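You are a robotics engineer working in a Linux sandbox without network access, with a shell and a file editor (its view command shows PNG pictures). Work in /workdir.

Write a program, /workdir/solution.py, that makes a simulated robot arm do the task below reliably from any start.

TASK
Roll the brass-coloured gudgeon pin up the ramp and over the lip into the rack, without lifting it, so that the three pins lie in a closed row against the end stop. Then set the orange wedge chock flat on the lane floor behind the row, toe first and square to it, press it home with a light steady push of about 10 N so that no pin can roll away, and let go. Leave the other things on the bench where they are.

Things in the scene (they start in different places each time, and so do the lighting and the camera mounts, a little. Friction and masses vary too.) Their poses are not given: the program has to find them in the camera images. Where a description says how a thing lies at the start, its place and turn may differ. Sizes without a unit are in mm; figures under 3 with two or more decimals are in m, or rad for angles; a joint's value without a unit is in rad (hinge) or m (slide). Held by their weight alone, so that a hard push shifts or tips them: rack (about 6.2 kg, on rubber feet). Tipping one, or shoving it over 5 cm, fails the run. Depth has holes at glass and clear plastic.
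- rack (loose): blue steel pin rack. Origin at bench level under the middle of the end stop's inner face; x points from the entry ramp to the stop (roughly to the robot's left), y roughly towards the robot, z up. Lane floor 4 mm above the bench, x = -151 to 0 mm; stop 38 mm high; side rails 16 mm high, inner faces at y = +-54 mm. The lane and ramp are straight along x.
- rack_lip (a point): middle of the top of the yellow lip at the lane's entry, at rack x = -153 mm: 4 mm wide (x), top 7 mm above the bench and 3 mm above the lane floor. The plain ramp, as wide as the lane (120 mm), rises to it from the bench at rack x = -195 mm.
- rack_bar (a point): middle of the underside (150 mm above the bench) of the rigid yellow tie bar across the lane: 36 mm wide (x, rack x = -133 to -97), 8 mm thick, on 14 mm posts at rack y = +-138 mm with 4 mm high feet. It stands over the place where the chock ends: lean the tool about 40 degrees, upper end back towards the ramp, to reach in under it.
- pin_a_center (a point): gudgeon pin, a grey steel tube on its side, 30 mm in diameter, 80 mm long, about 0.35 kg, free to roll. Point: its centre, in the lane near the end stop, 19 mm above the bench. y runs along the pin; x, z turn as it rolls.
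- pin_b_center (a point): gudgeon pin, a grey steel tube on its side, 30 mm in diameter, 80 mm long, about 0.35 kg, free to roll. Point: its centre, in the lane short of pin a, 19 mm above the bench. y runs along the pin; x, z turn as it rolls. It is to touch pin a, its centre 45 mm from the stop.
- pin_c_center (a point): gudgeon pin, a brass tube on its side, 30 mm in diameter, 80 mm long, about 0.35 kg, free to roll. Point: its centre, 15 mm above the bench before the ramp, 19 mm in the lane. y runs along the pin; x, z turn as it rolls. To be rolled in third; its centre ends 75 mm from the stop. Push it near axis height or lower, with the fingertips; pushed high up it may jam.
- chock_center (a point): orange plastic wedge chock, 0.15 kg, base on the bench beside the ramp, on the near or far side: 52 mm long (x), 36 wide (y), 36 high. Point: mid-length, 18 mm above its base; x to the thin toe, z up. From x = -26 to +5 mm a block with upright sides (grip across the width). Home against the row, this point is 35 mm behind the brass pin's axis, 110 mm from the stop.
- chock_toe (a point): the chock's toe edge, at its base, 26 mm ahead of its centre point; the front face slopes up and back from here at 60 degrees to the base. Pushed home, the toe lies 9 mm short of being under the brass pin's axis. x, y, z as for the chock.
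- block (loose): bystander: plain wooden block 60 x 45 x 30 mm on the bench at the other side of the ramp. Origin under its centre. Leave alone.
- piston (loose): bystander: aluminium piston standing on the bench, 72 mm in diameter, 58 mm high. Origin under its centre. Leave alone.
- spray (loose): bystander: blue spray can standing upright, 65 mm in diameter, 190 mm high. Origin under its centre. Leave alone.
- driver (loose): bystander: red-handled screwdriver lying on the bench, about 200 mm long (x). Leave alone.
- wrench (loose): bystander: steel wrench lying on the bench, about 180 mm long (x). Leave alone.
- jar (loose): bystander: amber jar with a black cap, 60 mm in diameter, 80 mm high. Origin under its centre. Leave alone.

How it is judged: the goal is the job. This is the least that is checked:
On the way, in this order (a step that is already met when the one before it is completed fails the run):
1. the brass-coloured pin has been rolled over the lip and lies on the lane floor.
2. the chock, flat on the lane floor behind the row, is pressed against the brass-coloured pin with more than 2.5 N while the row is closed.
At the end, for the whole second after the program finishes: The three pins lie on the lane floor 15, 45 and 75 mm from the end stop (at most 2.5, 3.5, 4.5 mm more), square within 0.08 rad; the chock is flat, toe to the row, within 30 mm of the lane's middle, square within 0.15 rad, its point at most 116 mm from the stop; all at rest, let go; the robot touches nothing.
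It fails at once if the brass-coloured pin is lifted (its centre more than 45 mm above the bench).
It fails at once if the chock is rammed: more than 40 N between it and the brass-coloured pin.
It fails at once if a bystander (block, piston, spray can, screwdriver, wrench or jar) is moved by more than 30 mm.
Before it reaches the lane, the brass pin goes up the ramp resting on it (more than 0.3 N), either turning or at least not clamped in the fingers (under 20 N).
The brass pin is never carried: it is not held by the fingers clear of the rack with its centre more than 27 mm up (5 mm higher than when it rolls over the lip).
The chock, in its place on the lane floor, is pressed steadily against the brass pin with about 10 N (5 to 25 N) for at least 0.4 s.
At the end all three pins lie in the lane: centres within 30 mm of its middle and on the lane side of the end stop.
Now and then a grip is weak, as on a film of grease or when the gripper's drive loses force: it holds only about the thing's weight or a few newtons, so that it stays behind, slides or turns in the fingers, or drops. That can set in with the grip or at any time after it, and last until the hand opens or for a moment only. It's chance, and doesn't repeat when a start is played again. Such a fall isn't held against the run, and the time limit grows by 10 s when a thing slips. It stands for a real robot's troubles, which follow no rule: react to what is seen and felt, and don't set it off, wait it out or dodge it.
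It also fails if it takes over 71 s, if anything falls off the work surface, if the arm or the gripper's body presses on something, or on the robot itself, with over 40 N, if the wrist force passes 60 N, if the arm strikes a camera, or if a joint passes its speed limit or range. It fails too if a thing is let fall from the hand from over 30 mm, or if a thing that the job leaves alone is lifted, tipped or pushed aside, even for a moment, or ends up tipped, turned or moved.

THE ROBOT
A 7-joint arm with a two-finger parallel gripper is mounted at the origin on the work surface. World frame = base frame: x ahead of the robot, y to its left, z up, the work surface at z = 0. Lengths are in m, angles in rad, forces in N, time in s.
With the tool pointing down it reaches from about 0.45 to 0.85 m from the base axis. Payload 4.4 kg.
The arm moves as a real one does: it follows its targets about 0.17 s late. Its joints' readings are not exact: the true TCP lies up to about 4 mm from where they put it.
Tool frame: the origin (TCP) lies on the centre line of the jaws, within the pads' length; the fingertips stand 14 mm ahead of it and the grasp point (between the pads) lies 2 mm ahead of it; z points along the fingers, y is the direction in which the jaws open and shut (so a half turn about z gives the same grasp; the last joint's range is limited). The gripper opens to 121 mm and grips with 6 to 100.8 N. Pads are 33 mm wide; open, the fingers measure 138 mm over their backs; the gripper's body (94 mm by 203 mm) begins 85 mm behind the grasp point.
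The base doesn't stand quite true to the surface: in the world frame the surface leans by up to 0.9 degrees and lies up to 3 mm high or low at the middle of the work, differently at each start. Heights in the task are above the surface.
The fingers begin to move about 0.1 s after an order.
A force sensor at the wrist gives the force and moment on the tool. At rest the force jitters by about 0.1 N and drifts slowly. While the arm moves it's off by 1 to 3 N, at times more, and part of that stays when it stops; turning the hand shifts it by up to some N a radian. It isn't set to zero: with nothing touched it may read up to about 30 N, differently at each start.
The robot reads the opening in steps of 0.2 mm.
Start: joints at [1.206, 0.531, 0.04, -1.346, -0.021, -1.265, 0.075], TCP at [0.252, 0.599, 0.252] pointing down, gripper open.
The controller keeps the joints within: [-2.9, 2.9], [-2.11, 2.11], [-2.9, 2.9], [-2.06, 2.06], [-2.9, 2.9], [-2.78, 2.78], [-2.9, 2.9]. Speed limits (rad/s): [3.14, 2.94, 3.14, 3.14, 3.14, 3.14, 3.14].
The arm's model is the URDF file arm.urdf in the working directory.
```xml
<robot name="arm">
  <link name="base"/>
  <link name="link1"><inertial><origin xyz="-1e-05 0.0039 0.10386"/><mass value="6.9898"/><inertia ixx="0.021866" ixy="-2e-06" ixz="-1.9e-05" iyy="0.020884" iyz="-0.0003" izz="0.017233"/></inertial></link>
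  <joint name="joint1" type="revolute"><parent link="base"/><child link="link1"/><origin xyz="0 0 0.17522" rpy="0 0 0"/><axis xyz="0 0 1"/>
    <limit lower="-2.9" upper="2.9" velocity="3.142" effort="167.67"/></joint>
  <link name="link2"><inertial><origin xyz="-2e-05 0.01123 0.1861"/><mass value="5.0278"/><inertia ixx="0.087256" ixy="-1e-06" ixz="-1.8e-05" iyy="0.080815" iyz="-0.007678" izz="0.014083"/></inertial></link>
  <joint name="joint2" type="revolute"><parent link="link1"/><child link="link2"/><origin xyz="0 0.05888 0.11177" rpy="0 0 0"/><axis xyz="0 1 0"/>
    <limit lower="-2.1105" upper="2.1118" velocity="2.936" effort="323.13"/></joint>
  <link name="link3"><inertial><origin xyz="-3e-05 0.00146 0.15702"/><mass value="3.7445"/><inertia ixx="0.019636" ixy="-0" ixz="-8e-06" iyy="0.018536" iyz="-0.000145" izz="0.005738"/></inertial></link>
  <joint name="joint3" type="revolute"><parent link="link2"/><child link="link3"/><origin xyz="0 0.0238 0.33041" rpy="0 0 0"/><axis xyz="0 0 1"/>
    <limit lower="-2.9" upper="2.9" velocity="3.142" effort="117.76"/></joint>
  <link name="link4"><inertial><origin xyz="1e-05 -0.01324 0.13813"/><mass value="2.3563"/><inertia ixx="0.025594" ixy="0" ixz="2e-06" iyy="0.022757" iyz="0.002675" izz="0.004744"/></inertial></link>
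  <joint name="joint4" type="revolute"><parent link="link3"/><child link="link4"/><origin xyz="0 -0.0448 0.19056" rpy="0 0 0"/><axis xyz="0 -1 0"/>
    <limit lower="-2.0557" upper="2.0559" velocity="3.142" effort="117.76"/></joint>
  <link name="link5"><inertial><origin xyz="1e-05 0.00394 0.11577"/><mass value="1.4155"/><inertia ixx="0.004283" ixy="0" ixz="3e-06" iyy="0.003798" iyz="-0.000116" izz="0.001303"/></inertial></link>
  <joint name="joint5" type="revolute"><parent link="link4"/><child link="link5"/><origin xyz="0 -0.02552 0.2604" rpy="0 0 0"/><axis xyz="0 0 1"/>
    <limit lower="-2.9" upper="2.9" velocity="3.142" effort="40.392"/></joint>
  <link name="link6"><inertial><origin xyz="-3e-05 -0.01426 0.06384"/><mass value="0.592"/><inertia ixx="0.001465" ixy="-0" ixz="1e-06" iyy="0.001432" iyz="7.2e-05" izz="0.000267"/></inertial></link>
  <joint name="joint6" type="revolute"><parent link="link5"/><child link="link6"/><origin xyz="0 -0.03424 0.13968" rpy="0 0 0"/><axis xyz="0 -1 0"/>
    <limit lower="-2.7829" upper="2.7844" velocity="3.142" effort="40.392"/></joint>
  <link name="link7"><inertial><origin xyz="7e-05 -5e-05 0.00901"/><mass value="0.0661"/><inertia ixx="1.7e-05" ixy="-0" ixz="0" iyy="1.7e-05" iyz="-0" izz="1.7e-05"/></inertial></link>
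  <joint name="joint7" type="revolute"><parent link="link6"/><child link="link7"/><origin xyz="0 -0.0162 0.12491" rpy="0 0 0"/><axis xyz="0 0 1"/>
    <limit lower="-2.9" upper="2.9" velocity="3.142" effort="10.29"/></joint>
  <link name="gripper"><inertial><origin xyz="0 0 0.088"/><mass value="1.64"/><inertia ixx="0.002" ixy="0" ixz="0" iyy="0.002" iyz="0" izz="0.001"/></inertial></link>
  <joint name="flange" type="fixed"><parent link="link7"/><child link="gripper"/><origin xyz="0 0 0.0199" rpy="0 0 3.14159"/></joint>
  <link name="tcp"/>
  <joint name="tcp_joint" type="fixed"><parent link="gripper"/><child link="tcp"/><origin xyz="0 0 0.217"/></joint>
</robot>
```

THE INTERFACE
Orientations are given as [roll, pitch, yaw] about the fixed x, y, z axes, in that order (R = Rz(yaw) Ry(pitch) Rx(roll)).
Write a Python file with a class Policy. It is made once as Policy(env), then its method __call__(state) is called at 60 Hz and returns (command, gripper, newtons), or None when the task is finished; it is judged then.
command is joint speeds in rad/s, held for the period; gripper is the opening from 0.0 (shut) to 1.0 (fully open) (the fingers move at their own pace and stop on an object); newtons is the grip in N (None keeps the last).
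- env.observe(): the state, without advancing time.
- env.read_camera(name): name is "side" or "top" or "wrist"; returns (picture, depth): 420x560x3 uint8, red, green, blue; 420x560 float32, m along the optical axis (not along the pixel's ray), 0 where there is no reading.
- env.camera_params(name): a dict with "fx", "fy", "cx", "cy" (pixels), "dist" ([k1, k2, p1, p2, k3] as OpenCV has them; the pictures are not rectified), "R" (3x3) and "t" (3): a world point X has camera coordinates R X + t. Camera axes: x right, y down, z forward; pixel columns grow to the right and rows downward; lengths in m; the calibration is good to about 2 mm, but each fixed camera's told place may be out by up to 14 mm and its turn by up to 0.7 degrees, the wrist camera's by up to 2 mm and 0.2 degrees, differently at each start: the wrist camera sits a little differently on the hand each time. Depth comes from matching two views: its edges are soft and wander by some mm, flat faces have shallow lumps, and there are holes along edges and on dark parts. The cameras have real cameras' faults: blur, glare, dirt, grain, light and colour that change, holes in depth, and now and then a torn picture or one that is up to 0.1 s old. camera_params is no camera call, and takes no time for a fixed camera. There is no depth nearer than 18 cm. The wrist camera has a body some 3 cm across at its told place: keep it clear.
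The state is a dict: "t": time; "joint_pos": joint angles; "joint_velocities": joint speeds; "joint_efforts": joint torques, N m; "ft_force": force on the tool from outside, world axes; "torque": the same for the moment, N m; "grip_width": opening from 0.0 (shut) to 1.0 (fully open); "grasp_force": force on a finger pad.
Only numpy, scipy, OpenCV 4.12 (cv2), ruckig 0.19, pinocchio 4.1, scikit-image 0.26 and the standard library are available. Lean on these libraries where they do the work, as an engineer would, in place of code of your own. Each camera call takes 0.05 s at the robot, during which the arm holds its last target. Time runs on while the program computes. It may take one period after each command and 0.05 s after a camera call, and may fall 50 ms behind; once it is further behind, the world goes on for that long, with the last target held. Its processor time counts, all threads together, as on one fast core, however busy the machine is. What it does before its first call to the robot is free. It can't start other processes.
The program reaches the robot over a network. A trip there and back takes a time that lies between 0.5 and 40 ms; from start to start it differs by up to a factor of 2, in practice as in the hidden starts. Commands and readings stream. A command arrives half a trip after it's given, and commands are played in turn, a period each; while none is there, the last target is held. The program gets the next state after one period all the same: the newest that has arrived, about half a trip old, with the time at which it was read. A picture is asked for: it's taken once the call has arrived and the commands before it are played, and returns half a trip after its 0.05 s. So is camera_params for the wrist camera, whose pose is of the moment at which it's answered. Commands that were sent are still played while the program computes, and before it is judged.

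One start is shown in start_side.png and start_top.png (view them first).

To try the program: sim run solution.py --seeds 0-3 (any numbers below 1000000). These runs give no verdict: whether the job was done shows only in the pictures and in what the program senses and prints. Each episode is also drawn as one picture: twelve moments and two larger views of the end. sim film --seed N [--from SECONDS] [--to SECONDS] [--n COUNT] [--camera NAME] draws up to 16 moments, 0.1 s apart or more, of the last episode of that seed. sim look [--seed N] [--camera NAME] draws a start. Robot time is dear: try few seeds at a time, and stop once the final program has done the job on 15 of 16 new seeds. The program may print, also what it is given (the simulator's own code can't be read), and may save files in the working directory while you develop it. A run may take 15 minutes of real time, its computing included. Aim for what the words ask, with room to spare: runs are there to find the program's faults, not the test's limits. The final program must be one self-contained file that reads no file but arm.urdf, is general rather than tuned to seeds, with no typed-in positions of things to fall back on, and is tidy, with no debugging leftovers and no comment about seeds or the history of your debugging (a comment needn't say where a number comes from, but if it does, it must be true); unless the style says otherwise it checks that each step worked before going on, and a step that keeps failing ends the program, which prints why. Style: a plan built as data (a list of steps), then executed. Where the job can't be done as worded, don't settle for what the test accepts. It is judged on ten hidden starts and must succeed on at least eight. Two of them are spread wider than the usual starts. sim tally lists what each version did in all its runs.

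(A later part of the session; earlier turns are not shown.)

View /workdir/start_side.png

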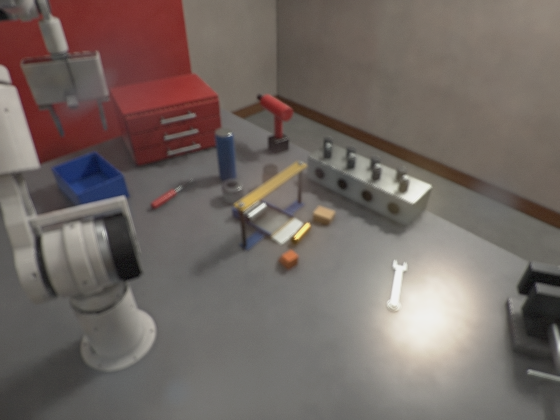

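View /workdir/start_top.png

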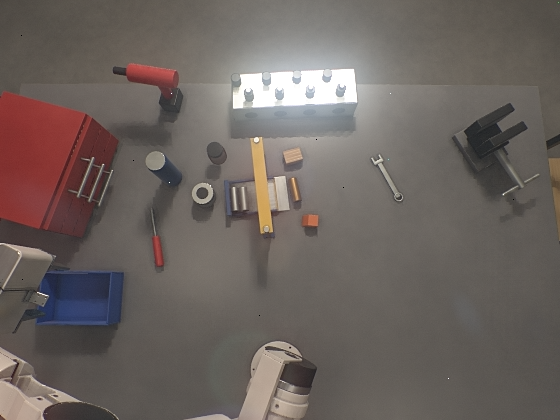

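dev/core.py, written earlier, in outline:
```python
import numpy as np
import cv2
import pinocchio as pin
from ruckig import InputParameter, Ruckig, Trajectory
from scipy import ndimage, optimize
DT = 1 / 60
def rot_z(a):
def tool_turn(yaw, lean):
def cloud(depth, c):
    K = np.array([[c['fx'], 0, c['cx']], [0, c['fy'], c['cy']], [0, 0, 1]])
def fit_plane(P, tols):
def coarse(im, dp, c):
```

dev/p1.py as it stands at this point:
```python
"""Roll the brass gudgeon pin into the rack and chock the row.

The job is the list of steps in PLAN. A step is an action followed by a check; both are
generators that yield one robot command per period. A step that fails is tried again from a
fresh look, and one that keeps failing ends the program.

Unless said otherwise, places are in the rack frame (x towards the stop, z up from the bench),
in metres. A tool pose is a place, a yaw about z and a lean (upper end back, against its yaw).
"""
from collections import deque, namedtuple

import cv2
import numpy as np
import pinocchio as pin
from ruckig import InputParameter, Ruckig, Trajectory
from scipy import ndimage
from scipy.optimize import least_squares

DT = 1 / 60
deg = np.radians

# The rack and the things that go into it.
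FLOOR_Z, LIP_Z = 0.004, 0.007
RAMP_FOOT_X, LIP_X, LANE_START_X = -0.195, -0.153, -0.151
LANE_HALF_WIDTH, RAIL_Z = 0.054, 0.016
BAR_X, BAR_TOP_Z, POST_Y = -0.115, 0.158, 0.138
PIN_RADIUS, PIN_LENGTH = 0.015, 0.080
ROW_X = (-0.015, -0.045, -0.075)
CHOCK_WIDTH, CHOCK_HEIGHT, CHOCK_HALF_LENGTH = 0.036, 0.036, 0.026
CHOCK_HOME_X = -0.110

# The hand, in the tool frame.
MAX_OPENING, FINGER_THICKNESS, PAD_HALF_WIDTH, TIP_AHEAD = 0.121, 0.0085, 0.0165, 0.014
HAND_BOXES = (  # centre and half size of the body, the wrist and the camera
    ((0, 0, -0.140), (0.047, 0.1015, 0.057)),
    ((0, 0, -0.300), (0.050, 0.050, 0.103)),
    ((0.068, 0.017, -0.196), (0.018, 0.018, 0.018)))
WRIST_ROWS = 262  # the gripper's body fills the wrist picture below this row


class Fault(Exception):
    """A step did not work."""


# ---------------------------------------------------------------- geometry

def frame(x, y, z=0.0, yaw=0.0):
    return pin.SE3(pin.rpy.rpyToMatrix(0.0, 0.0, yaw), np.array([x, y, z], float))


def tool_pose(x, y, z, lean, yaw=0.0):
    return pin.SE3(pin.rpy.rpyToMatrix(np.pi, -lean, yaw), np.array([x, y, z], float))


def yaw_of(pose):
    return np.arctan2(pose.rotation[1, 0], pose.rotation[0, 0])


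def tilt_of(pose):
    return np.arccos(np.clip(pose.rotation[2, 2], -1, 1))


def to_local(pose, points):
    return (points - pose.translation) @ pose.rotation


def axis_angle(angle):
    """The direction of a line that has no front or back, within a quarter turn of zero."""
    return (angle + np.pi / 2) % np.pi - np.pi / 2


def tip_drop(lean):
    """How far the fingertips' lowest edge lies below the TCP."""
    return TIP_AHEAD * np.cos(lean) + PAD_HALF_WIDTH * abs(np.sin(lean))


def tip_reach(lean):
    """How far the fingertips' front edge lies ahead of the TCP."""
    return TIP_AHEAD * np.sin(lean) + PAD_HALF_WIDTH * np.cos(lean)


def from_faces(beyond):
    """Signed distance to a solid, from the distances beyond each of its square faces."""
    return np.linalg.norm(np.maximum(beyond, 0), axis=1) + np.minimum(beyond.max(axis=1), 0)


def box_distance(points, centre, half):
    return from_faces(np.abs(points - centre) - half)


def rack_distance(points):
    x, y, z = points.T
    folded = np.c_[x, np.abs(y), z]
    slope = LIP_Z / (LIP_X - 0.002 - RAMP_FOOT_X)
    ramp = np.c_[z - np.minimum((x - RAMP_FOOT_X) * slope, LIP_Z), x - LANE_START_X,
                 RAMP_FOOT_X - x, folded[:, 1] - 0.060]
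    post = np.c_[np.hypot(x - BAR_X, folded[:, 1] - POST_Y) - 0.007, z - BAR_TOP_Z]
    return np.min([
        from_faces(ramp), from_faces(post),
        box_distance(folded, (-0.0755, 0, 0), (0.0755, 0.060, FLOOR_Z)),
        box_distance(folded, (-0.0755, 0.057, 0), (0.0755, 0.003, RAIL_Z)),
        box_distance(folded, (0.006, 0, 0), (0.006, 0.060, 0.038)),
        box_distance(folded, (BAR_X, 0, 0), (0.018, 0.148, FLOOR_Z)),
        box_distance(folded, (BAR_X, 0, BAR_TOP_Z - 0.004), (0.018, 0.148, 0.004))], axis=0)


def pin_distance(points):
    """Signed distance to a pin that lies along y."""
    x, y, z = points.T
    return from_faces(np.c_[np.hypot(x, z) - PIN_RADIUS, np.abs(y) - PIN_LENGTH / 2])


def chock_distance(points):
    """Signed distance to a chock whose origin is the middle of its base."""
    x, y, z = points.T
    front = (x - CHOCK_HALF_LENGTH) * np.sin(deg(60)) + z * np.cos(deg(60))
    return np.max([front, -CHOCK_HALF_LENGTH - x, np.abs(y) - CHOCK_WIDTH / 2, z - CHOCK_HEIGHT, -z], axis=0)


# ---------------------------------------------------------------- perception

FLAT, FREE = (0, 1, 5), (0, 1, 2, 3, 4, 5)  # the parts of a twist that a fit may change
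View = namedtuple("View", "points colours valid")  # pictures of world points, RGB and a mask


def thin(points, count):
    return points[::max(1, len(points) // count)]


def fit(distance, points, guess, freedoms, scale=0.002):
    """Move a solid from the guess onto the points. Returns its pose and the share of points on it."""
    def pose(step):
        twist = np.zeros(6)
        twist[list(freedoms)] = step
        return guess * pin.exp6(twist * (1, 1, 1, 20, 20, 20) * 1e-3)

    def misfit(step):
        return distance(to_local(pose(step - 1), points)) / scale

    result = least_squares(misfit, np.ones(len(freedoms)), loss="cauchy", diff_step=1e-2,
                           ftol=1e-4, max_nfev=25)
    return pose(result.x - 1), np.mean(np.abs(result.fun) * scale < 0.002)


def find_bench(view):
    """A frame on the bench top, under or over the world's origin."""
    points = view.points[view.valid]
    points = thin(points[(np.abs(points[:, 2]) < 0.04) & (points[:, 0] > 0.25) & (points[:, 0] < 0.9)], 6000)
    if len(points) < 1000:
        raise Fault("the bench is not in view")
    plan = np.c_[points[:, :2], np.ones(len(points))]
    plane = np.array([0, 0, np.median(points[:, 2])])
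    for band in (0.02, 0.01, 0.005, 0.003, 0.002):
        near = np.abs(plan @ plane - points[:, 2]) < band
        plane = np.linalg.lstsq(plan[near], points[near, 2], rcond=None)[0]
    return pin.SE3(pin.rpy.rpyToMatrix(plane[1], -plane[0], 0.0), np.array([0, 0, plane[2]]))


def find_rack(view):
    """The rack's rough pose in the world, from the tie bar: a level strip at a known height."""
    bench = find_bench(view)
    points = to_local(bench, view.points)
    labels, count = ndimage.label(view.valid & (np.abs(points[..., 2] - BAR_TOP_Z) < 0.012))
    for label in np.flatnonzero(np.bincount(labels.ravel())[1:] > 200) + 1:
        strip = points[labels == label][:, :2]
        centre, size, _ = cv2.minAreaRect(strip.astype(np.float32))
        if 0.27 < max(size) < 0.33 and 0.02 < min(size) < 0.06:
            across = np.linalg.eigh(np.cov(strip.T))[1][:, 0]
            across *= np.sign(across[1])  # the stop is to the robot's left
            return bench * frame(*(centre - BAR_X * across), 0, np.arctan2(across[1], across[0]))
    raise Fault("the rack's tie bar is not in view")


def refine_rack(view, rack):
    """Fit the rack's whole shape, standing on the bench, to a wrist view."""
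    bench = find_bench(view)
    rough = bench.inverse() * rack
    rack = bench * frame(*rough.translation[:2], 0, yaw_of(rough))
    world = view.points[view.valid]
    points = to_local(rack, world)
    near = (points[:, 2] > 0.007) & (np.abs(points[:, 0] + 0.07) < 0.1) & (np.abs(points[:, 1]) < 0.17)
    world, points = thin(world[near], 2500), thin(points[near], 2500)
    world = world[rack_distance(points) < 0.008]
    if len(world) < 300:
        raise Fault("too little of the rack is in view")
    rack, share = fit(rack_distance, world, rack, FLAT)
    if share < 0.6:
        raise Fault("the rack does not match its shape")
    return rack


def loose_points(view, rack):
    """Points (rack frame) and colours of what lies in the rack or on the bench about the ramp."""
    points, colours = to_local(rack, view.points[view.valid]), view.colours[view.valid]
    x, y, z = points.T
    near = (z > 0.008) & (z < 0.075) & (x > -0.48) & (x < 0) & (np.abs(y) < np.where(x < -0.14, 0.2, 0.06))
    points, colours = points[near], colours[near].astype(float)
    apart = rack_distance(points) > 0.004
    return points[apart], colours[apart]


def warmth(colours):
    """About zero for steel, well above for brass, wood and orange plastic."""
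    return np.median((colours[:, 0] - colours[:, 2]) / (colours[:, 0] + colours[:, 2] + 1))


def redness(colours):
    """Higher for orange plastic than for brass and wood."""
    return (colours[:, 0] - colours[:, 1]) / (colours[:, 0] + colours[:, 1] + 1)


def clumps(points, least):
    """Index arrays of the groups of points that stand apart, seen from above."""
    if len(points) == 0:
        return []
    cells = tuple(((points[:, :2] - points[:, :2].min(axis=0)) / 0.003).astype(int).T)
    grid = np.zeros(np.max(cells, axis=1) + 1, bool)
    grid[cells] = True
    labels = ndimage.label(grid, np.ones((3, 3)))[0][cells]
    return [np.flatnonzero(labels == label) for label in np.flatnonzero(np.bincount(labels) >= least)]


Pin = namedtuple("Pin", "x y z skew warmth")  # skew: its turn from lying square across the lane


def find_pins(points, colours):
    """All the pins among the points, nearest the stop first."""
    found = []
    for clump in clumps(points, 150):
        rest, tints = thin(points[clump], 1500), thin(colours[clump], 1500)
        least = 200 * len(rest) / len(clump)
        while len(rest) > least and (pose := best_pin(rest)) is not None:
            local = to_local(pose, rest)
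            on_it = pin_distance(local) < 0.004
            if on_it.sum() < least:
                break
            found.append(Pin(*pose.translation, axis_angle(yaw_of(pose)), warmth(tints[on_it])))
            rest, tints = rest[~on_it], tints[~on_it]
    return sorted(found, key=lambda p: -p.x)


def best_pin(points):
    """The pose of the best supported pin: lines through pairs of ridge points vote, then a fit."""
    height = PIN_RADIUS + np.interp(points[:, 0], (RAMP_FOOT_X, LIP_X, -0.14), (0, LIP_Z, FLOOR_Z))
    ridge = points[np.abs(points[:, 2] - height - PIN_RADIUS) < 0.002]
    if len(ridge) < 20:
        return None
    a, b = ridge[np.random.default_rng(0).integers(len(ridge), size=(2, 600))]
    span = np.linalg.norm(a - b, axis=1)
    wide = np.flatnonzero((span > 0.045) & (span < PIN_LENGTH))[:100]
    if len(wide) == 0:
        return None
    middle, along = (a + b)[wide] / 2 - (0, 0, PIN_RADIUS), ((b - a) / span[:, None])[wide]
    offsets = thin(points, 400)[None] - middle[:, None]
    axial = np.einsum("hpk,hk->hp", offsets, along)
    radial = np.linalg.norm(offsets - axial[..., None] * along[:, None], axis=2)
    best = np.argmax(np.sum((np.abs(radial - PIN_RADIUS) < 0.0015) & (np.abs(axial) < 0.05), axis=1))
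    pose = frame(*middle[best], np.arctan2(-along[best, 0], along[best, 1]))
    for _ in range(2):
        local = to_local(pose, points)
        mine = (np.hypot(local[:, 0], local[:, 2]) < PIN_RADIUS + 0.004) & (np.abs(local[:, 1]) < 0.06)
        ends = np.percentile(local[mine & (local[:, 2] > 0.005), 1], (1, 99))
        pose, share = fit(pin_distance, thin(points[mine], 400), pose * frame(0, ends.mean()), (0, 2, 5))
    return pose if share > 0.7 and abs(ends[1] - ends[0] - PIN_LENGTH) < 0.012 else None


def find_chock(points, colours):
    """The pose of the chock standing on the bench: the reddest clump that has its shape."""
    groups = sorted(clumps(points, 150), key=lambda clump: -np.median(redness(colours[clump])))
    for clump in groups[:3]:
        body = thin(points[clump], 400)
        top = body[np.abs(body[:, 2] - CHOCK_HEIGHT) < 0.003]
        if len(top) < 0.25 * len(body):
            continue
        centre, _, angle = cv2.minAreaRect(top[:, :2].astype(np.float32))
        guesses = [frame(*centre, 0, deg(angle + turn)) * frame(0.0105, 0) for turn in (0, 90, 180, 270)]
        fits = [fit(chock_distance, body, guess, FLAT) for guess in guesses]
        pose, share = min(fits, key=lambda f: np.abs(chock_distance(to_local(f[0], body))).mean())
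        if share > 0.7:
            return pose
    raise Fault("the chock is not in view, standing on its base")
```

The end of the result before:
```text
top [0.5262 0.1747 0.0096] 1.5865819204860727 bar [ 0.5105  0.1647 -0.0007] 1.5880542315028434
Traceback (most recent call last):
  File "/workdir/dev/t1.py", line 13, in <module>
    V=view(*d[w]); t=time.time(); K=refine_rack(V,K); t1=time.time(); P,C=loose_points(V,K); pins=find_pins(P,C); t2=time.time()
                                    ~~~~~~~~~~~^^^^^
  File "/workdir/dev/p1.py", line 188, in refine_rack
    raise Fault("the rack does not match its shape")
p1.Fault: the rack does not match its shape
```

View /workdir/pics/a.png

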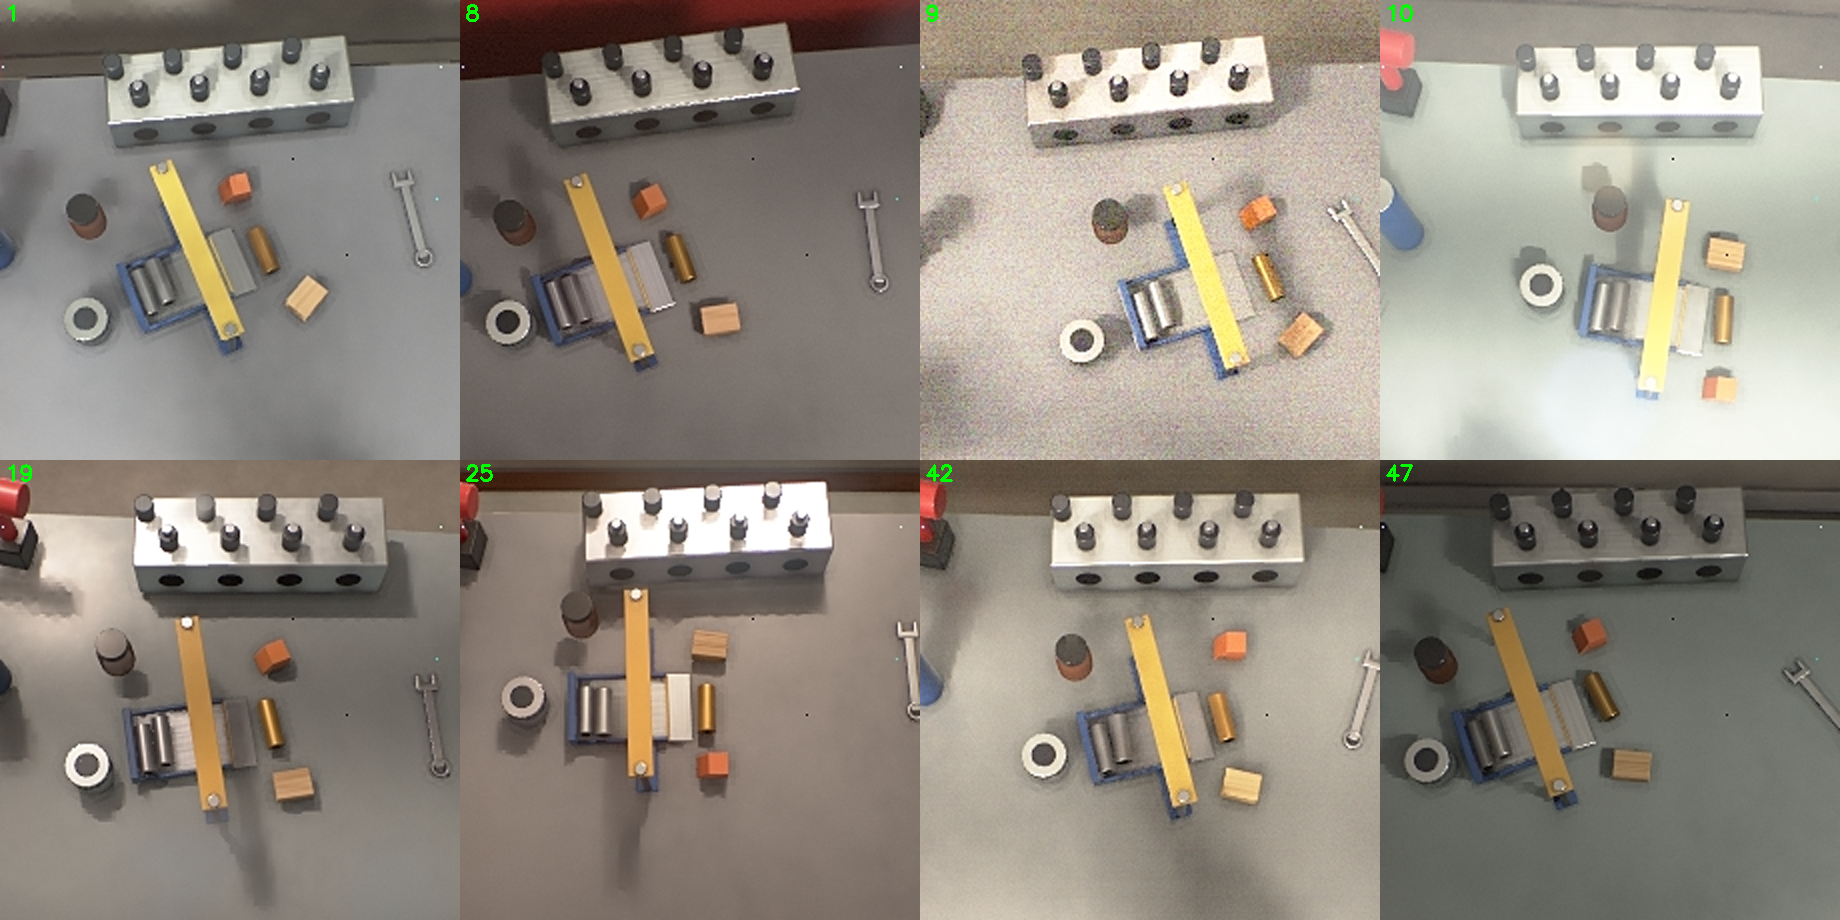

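```bash
cd /workdir; cat > dev/t2.py <<'E'
import sys,glob,pickle,time; sys.path.insert(0,'dev')
from p1 import *
import core
def view(im,dp,c,wrist=True):
    v=(dp>(.215 if wrist else 0)); 
    if wrist: v[262:]=False
    return View(core.cloud(dp,c),im,v)
def plot(a,b,ra,rb,col,s=3000):
    I=np.full((int((rb[1]-rb[0])*s),int((ra[1]-ra[0])*s),3),255,np.uint8)
    for g in np.arange(-.4,.4,.01):
        cv2.line(I,(int((g-ra[0])*s),0),(int((g-ra[0])*s),2000),(225,225,225) if round(g*100)%5 else (150,150,150));cv2.line(I,(0,int((rb[1]-g)*s)),(2000,int((rb[1]-g)*s)),(225,225,225) if round(g*100)%5 else (150,150,150))
    u=((a-ra[0])*s).astype(int);v=((rb[1]-b)*s).astype(int);m=(u>=0)&(u<I.shape[1])&(v>=0)&(v<I.shape[0]);I[v[m],u[m]]=col[m];return I
rows=[]
for p in sorted(glob.glob('data/h_*'))[:1]:
  d=pickle.load(open(p,'rb')); K=find_rack(view(*d['w0']))
  for w in('w0','w1','w2'):
    V=view(*d[w]); P=to_local(K,V.points[V.valid]); P=P[(abs(P[:,1])<.16)&(P[:,0]>-.28)&(P[:,0]<.03)]
    r=rack_distance(P); col=np.where((r>.002)[:,None],(0,0,255),np.where((r<-.002)[:,None],(255,0,0),(0,0,0)))
    m=(P[:,0]>-.16)&(P[:,0]<-.07)
    rows.append(np.hstack([plot(P[:,0],P[:,2],(-.28,.03),(-.01,.17),col),plot(P[m,1],P[m,2],(-.16,.16),(-.01,.17),col[m])]))
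    print(np.median(P[(P[:,2]>.15)&(P[:,2]<.17),2]))
cv2.imwrite('pics/a.png',np.vstack(rows))
E
python dev/t2.py
```

View /workdir/pics/a.png

```text
0.16017268254190706
nan
0.1507802424383048
numpy/_core/fromnumeric.py:3860: RuntimeWarning: Mean of empty slice.
  return _methods._mean(a, axis=axis, dtype=dtype,
numpy/_core/_methods.py:144: RuntimeWarning: invalid value encountered in scalar divide
  ret = ret.dtype.type(ret / rcount)
```

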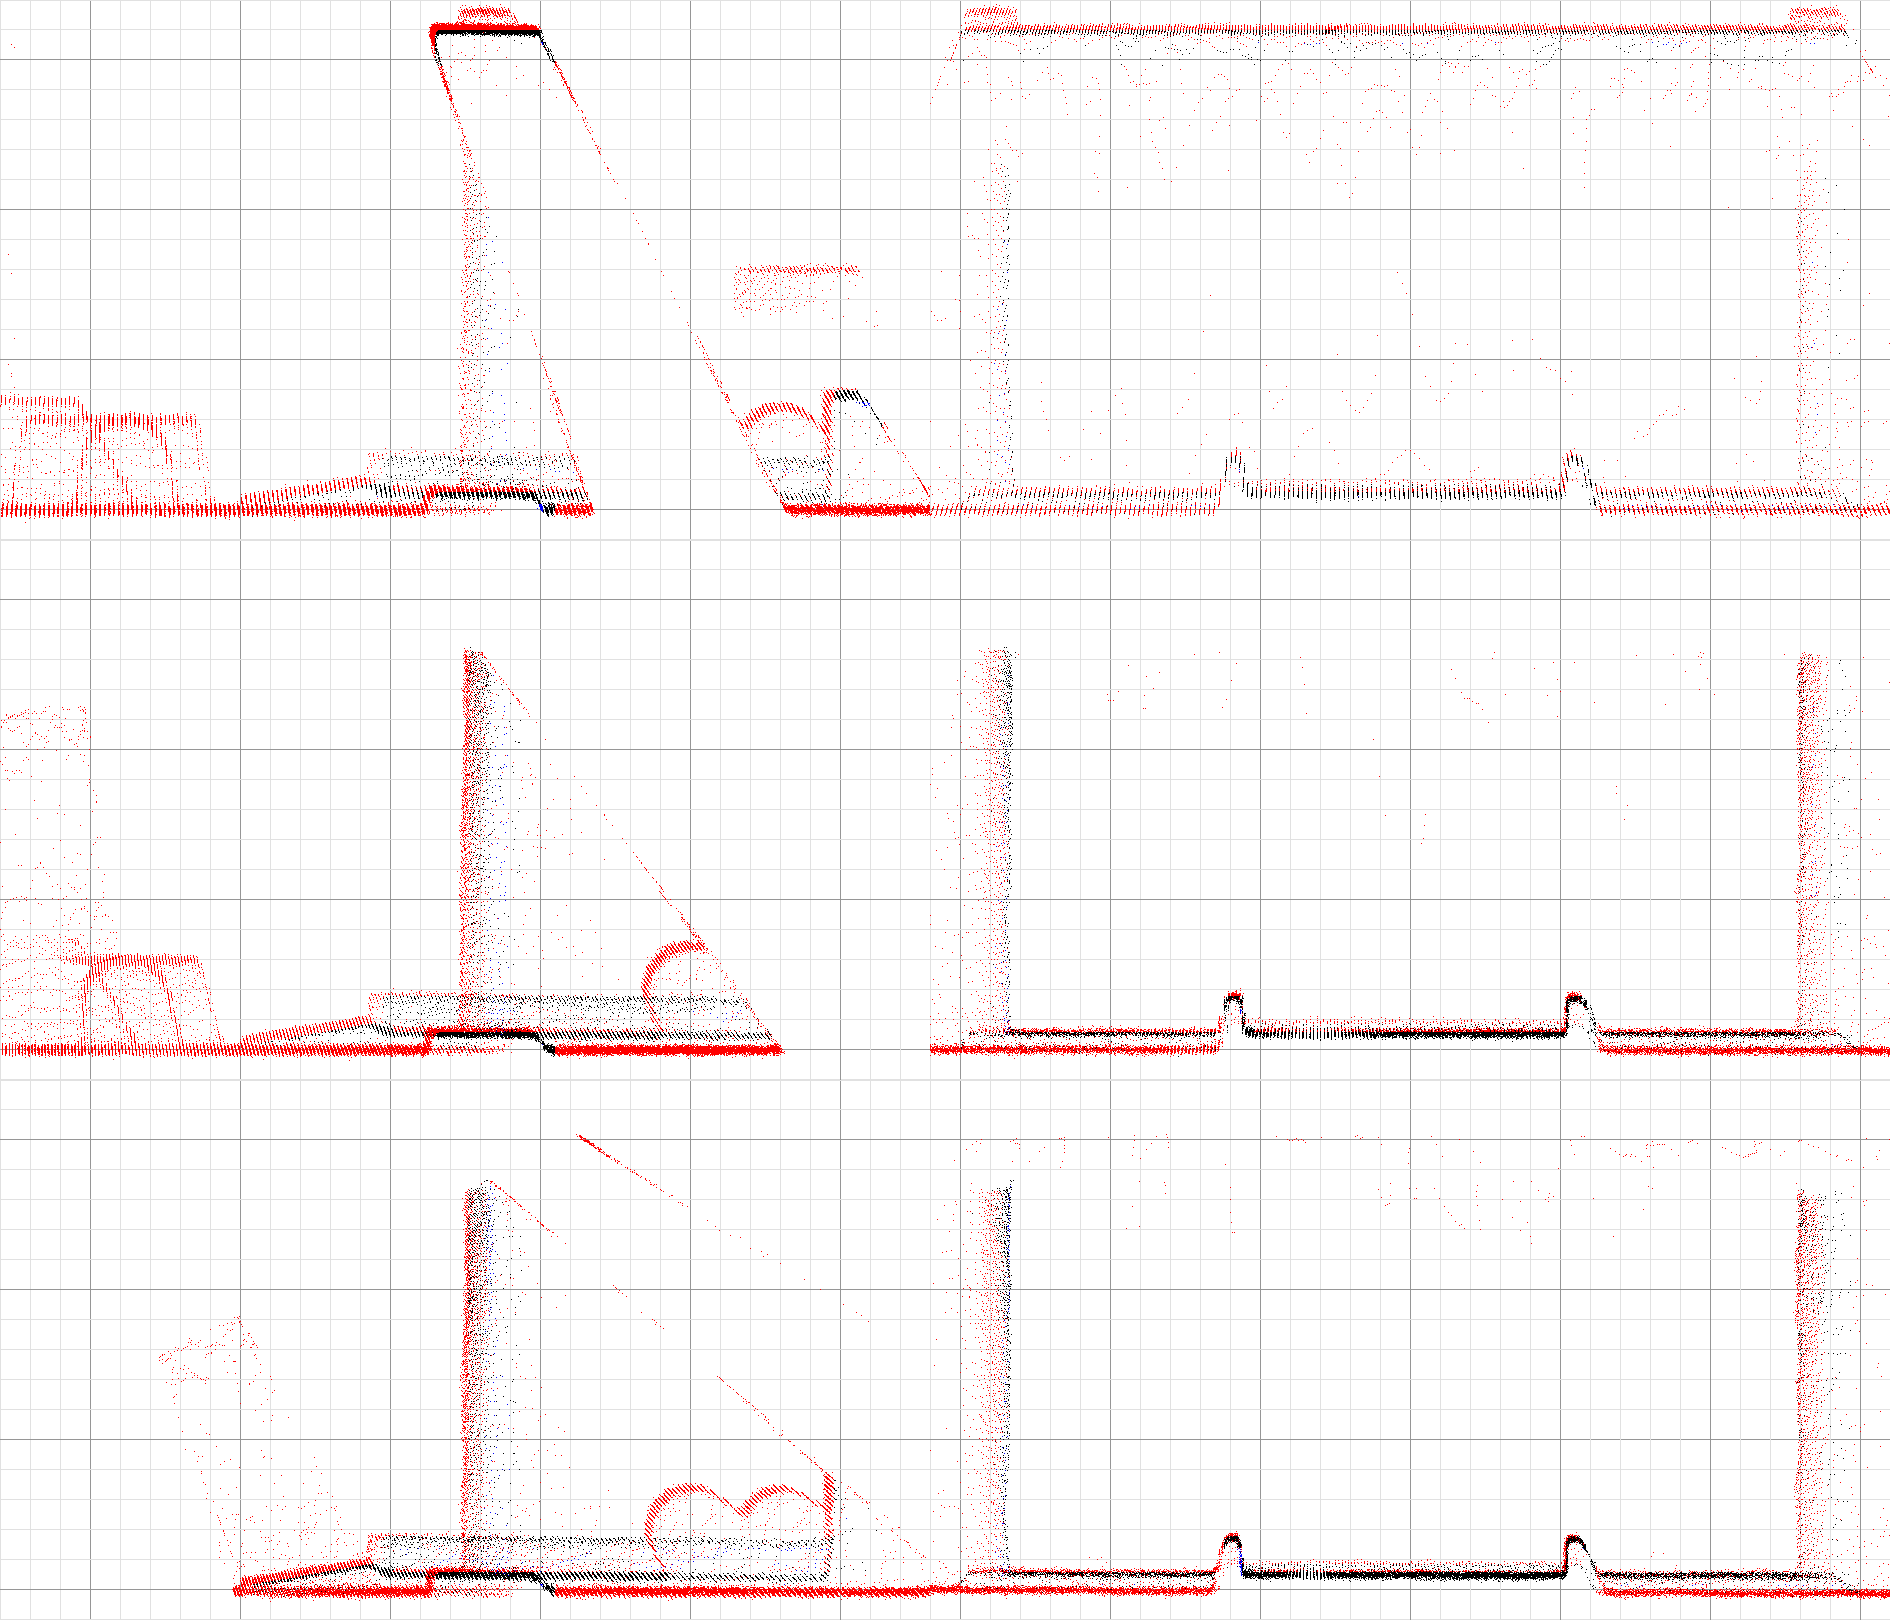

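```bash
cd /workdir; python - <<'E'
s=open('dev/p1.py').read()
s=s.replace("""    rack, share = fit(rack_distance, world, rack, FLAT)
""","""    rack, share = fit(rack_distance, world, rack, (0, 1, 2, 5))
    dz=(bench.inverse()*rack).translation[2]; print('   dz %.4f share %.2f'%(dz,share)); rack=rack*frame(0,0,-dz)
""")
open('dev/p1.py','w').write(s)
E
OMP_NUM_THREADS=1 python dev/t1.py
```

View /workdir/pics/a.png

```text
top [0.5262 0.1747 0.0096] 1.5865819204860727 bar [ 0.5105  0.1647 -0.0007] 1.5880542315028434
   dz 0.0022 share 0.92
w0 [ 0.5123  0.1613 -0.0007] 1.5881 0.077 0.053 [array([-0.0161,  0.009 ,  0.0193, -0.0047, -0.0099]), array([-0.2348, -0.0013,  0.015 , -0.0207,  0.3224])]
    chock [-0.2559 -0.1071  0.    ] -0.002952908407718151 0.019779205322265625
   dz 0.0022 share 0.91
w0b [ 0.5125  0.1612 -0.0006] 1.5885 0.048 0.047 [array([-0.0157,  0.0091,  0.0193,  0.0034, -0.0135]), array([-0.2345, -0.0016,  0.015 , -0.0179,  0.3235])]
    chock [-0.256  -0.1065  0.    ] 0.0023489162956726447 0.022753477096557617
   dz 0.0026 share 0.96
w1 [ 0.5123  0.1614 -0.0007] 1.5877 0.057 0.058 [array([-0.0464,  0.0103,  0.0198,  0.0073, -0.0108]), array([-0.2346, -0.0012,  0.015 , -0.0225,  0.3309])]
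   dz 0.0026 share 0.94
w2 [ 0.513   0.1615 -0.0013] 1.5862 0.056 0.032 [array([-0.0157,  0.0084,  0.0192,  0.0046, -0.0153]), array([-0.0455,  0.0098,  0.0199,  0.0062,  0.    ])]
   dz 0.0026 share 0.93
w2b [ 0.513   0.1614 -0.0013] 1.5865 0.049 0.030 [array([-0.0159,  0.009 ,  0.0192, -0.0048, -0.0152]), array([-0.0454,  0.0103,  0.02  ,  0.0155,  0.    ])]
top [0.6604 0.2866 0.0005] 1.5269118898717475 bar [0.6479 0.2778 0.0004] 1.5470222393129192
   dz 0.0016 share 0.91
w0 [0.65   0.2739 0.0005] 1.5456 0.057 0.067 [array([-0.0165, -0.006 ,  0.0193, -0.0088,  0.065 ]), array([-0.2336, -0.005 ,  0.0148, -0.0161,  0.3214])]
    chock [-0.2428  0.1204  0.    ] -0.22021643163498797 0.020851612091064453
   dz 0.0016 share 0.91
w0b [0.6499 0.2738 0.0005] 1.5466 0.043 0.060 [array([-0.0164, -0.0053,  0.0192, -0.0083,  0.0757]), array([-0.2336, -0.0049,  0.0147, -0.0108,  0.3191])]
    chock [-0.2423  0.1209  0.    ] -0.19448450089307964 0.013290166854858398
   dz 0.0027 share 0.95
w1 [ 0.6494  0.2743 -0.0001] 1.5484 0.048 0.061 [array([-0.0459,  0.0071,  0.0197, -0.0048,  0.0082]), array([-0.2337, -0.0046,  0.0149, -0.0137,  0.3069])]
    chock [-0.242   0.1216  0.    ] -0.18794442829632443 0.024657487869262695
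   dz 0.0025 share 0.93
w2 [ 0.6504  0.2739 -0.0007] 1.548 0.056 0.044 [array([-0.0159, -0.0046,  0.0192, -0.0077,  0.0373]), array([-0.0454,  0.0051,  0.0198, -0.0117,  0.0041])]
   dz 0.0024 share 0.93
w2b [ 0.6504  0.2739 -0.0007] 1.5477 0.057 0.047 [array([-0.0161, -0.0056,  0.019 ,  0.0022,  0.0405]), array([-0.0452,  0.0036,  0.0199, -0.0032,  0.    ]), array([-0.1766, -0.1704,  0.0256, -1.4814, -0.0175])]
top [ 0.5179  0.0116 -0.0025] 1.4663362524698353 bar [ 0.53    0.0088 -0.0032] 1.4721777413836774
   dz 0.0009 share 0.88
w0 [ 0.5292  0.0046 -0.0031] 1.471 0.067 0.048 [array([-0.0164,  0.0089,  0.0188, -0.0028,  0.0453]), array([-0.2228, -0.0047,  0.0146,  0.0648,  0.2591])]
    chock [-0.2295  0.1113  0.    ] 0.020883776407468673 0.013891220092773438
   dz 0.0008 share 0.88
w0b [ 0.5292  0.0045 -0.0031] 1.4735 0.047 0.052 [array([-0.0161,  0.0096,  0.0189,  0.004 ,  0.0498]), array([-0.2227, -0.0037,  0.0145,  0.0566,  0.261 ])]
    chock [-0.2293  0.112   0.    ] -0.00594411551451971 0.012973546981811523
   dz 0.0022 share 0.95
w1 [ 0.5293  0.0056 -0.0042] 1.4709 0.053 0.052 [array([-0.0458,  0.0033,  0.0195, -0.0002,  0.0171]), array([-0.2233, -0.0049,  0.0147,  0.0668,  0.2647])]
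    chock [-0.23    0.1122  0.    ] 0.04029306874405176 0.01472330093383789
   dz 0.0021 share 0.91
w2 [ 0.5302  0.0061 -0.0051] 1.4687 0.050 0.040 [array([-0.0159,  0.0085,  0.0187,  0.0049,  0.0179]), array([-0.0452,  0.0025,  0.0196, -0.0017,  0.0138])]
   dz 0.0020 share 0.91
w2b [ 0.5302  0.0061 -0.0051] 1.4683 0.043 0.030 [array([-0.0158,  0.0085,  0.0188,  0.0036,  0.0172]), array([-0.0452,  0.0031,  0.0197,  0.0032,  0.0137])]
top [ 0.5025 -0.0112  0.0017] 1.886408728263587 bar [ 0.4979 -0.026  -0.0022] 1.8896827919529238
   dz 0.0021 share 0.91
w0 [ 0.499  -0.029  -0.0022] 1.8879 0.075 0.063 [array([-0.0167,  0.0014,  0.0196, -0.0021,  0.0494]), array([-0.2243,  0.0047,  0.0149,  0.0004,  0.3204])]
    chock [-0.243  -0.1048  0.    ] -0.13129416656301438 0.014297723770141602
   dz 0.0021 share 0.91
w0b [ 0.4989 -0.029  -0.0021] 1.8872 0.048 0.075 [array([-0.0167,  0.0014,  0.0195,  0.0101,  0.046 ]), array([-0.2245,  0.0047,  0.015 , -0.0008,  0.3213])]
    chock [-0.2427 -0.1053  0.    ] -0.11028595405035861 0.01548147201538086
   dz 0.0028 share 0.94
w1 [ 0.4993 -0.0285 -0.0024] 1.8893 0.054 0.064 [array([-0.0978,  0.0132,  0.0203,  1.4877,  0.0046]), array([-0.2245,  0.0045,  0.0151,  0.0037,  0.3201])]
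    chock [-0.2427 -0.1046  0.    ] -0.12132642448693358 0.013815641403198242
   dz 0.0027 share 0.94
w2 [ 0.5003 -0.0276 -0.0029] 1.8885 0.045 0.033 [array([-0.0157,  0.0007,  0.0193,  0.0139, -0.0059]), array([-0.0968,  0.0129,  0.0204,  1.4824,  0.0072])]
   dz 0.0027 share 0.94
w2b [ 0.5004 -0.0276 -0.0029] 1.8883 0.103 0.032 [array([-0.0156,  0.0015,  0.0194,  0.0127, -0.0055]), array([-0.0975,  0.0133,  0.0204,  1.4834,  0.0052])]
/workdir/dev/p1.py:254: RuntimeWarning: invalid value encountered in divide
  middle, along = (a + b)[wide] / 2 - (0, 0, PIN_RADIUS), ((b - a) / span[:, None])[wide]
```

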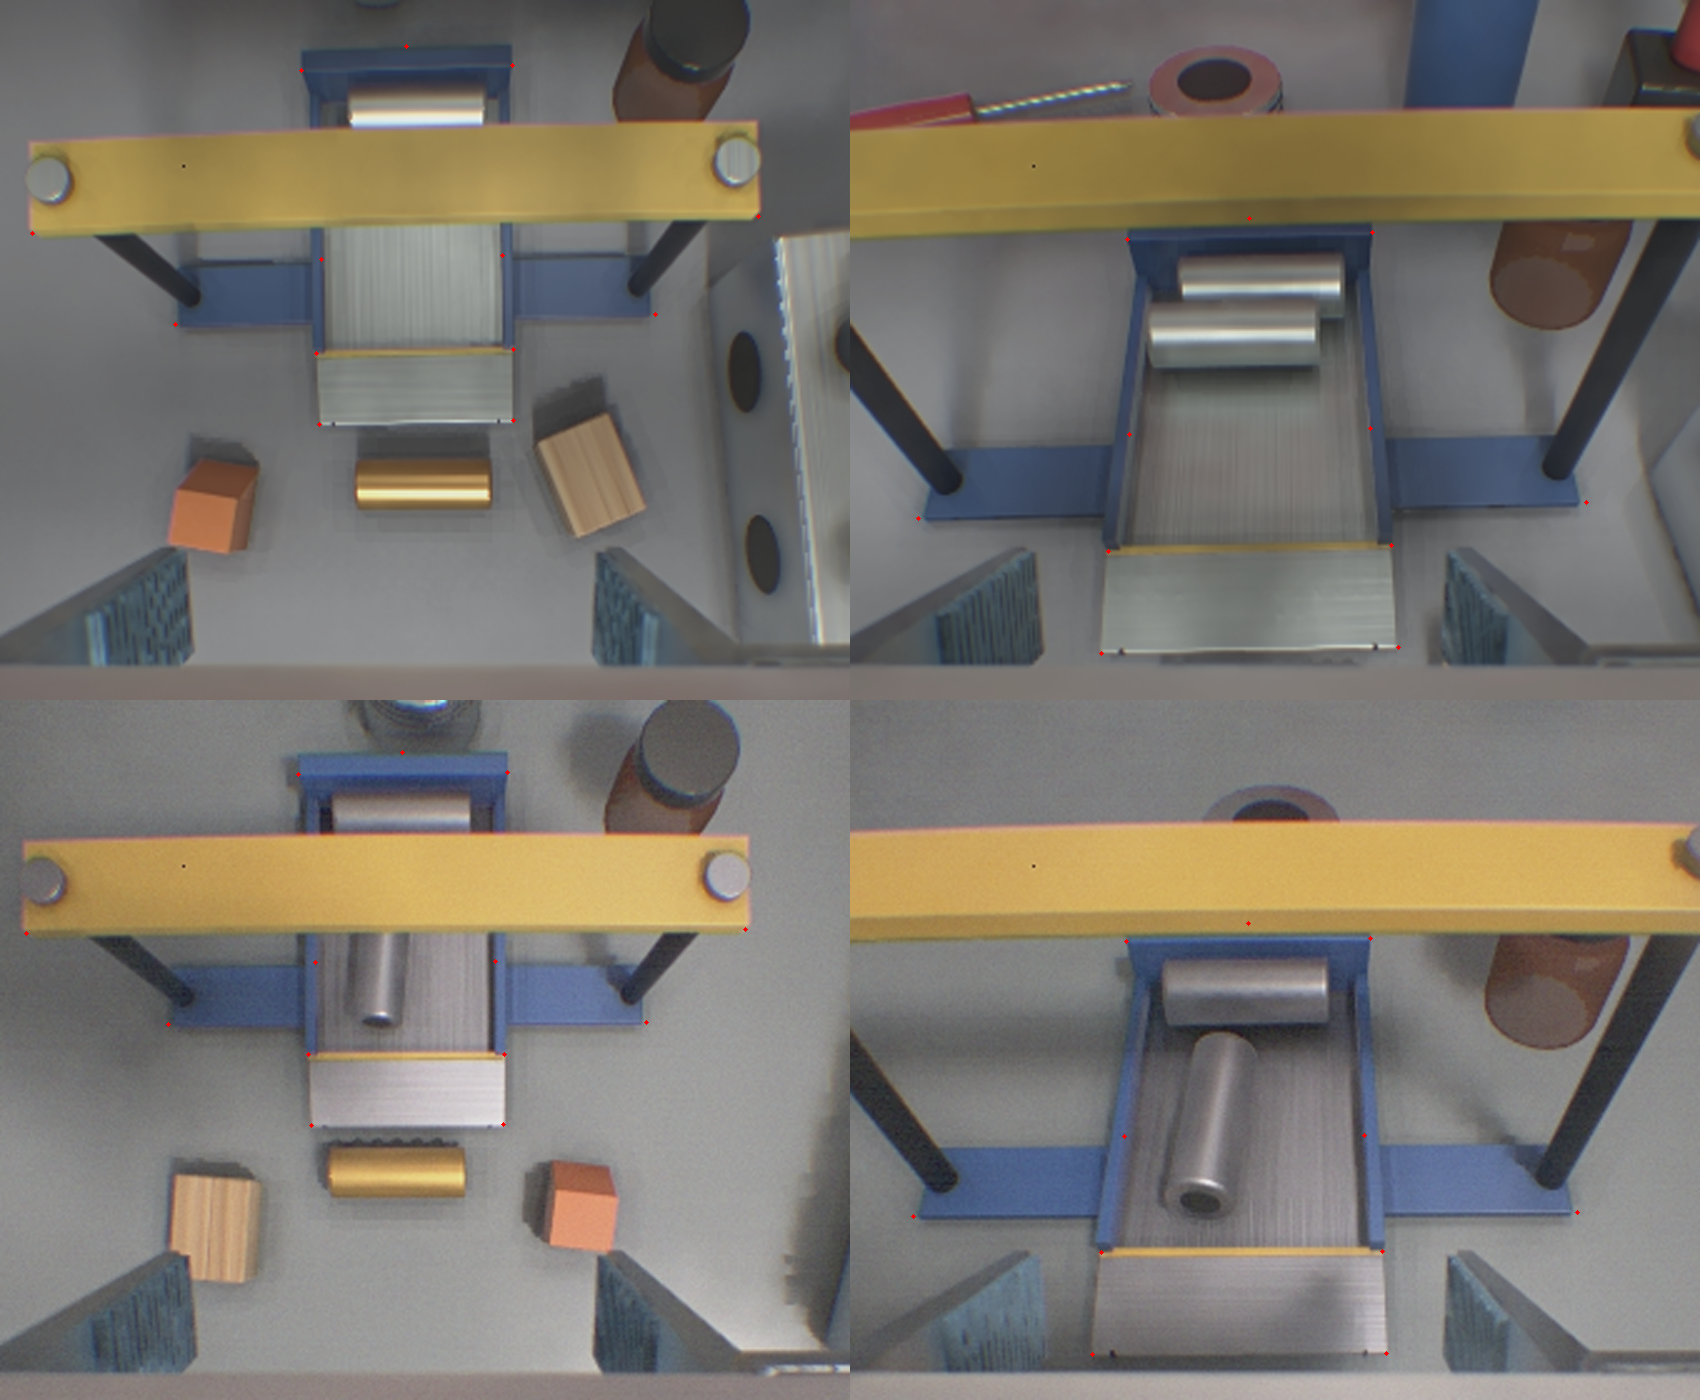

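```bash
cd /workdir; cat > dev/t3.py <<'E'
exec(open('dev/t1.py').read().split('rows=[]')[0])
for p in sorted(glob.glob('data/h_*'))[:4]:
    d=pickle.load(open(p,'rb')); K=find_rack(view(*d['w0']))
    for w in ('w0','w1','w2'):
        V=view(*d[w]); K=refine_rack(V,K); P=to_local(K,V.points[V.valid]); x,y,z=P.T
        f=lambda m:np.median(z[m&(z<.012)])*1e3 if (m&(z<.012)).sum()>20 else np.nan
        print(w,'floor',np.array([f((abs(x-a)<.004)&(abs(y)<.048)) for a in(-.21,-.19,-.175,-.16,-.14,-.12,-.1,-.08,-.06)]).round(1),'beside',np.array([f((abs(x-a)<.004)&(abs(abs(y)-.08)<.01)) for a in(-.19,-.15,-.115,-.07,-.04)]).round(1))
E
python dev/t3.py | grep -v dz
```

```text
w0 floor [-0.1  4.   6.4  8.9  6.2  5.6  5.5  5.7  nan] beside [-0.   0.1  5.6  nan  nan]
w1 floor [-0.   3.9  6.3  8.7  6.1  5.7  5.4  5.2  5. ] beside [-0.1 -0.1  5.8 -0.1  0. ]
w2 floor [nan 3.8 6.2 8.6 6.  5.8 5.5 5.3 5.2] beside [-0.1 -0.   5.7 -0.1 -0. ]
w0 floor [-0.   3.8  6.3  8.6  6.   5.6  5.4  5.4  nan] beside [-0.2 -0.   5.8  nan  nan]
w1 floor [-0.   3.8  6.3  8.7  6.   5.8  5.4  5.3  5. ] beside [-0.  -0.1  5.7 -0.1 -0.1]
w2 floor [nan 3.7 6.1 8.6 6.  5.8 5.4 5.2 4.9] beside [-0.1  0.   5.7 -0.  -0.1]
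w0 floor [3.3 3.4 5.9 8.1 5.7 5.6 5.2 5.  nan] beside [-0.   0.1  5.5  nan  nan]
w1 floor [1.2 3.5 5.9 8.3 5.7 5.6 5.1 5.  4.8] beside [-0.1 -0.1  5.5  0.   0.1]
w2 floor [nan 3.4 5.8 8.2 6.  5.5 5.2 4.9 4.8] beside [-0.2 -0.1  5.7 -0.1 -0. ]
w0 floor [1.7 3.7 6.3 8.7 6.1 5.8 5.5 5.9 nan] beside [ 0.1 -0.1  5.9  nan  nan]
w1 floor [2.2 3.8 6.3 8.7 6.  5.9 5.6 5.4 5.1] beside [ 0.1 -0.   5.8 -0.1  0. ]
w2 floor [nan 3.7 6.1 8.6 6.2 5.8 5.6 5.2 5. ] beside [-0.2 -0.1  5.8  0.  -0.1]
```

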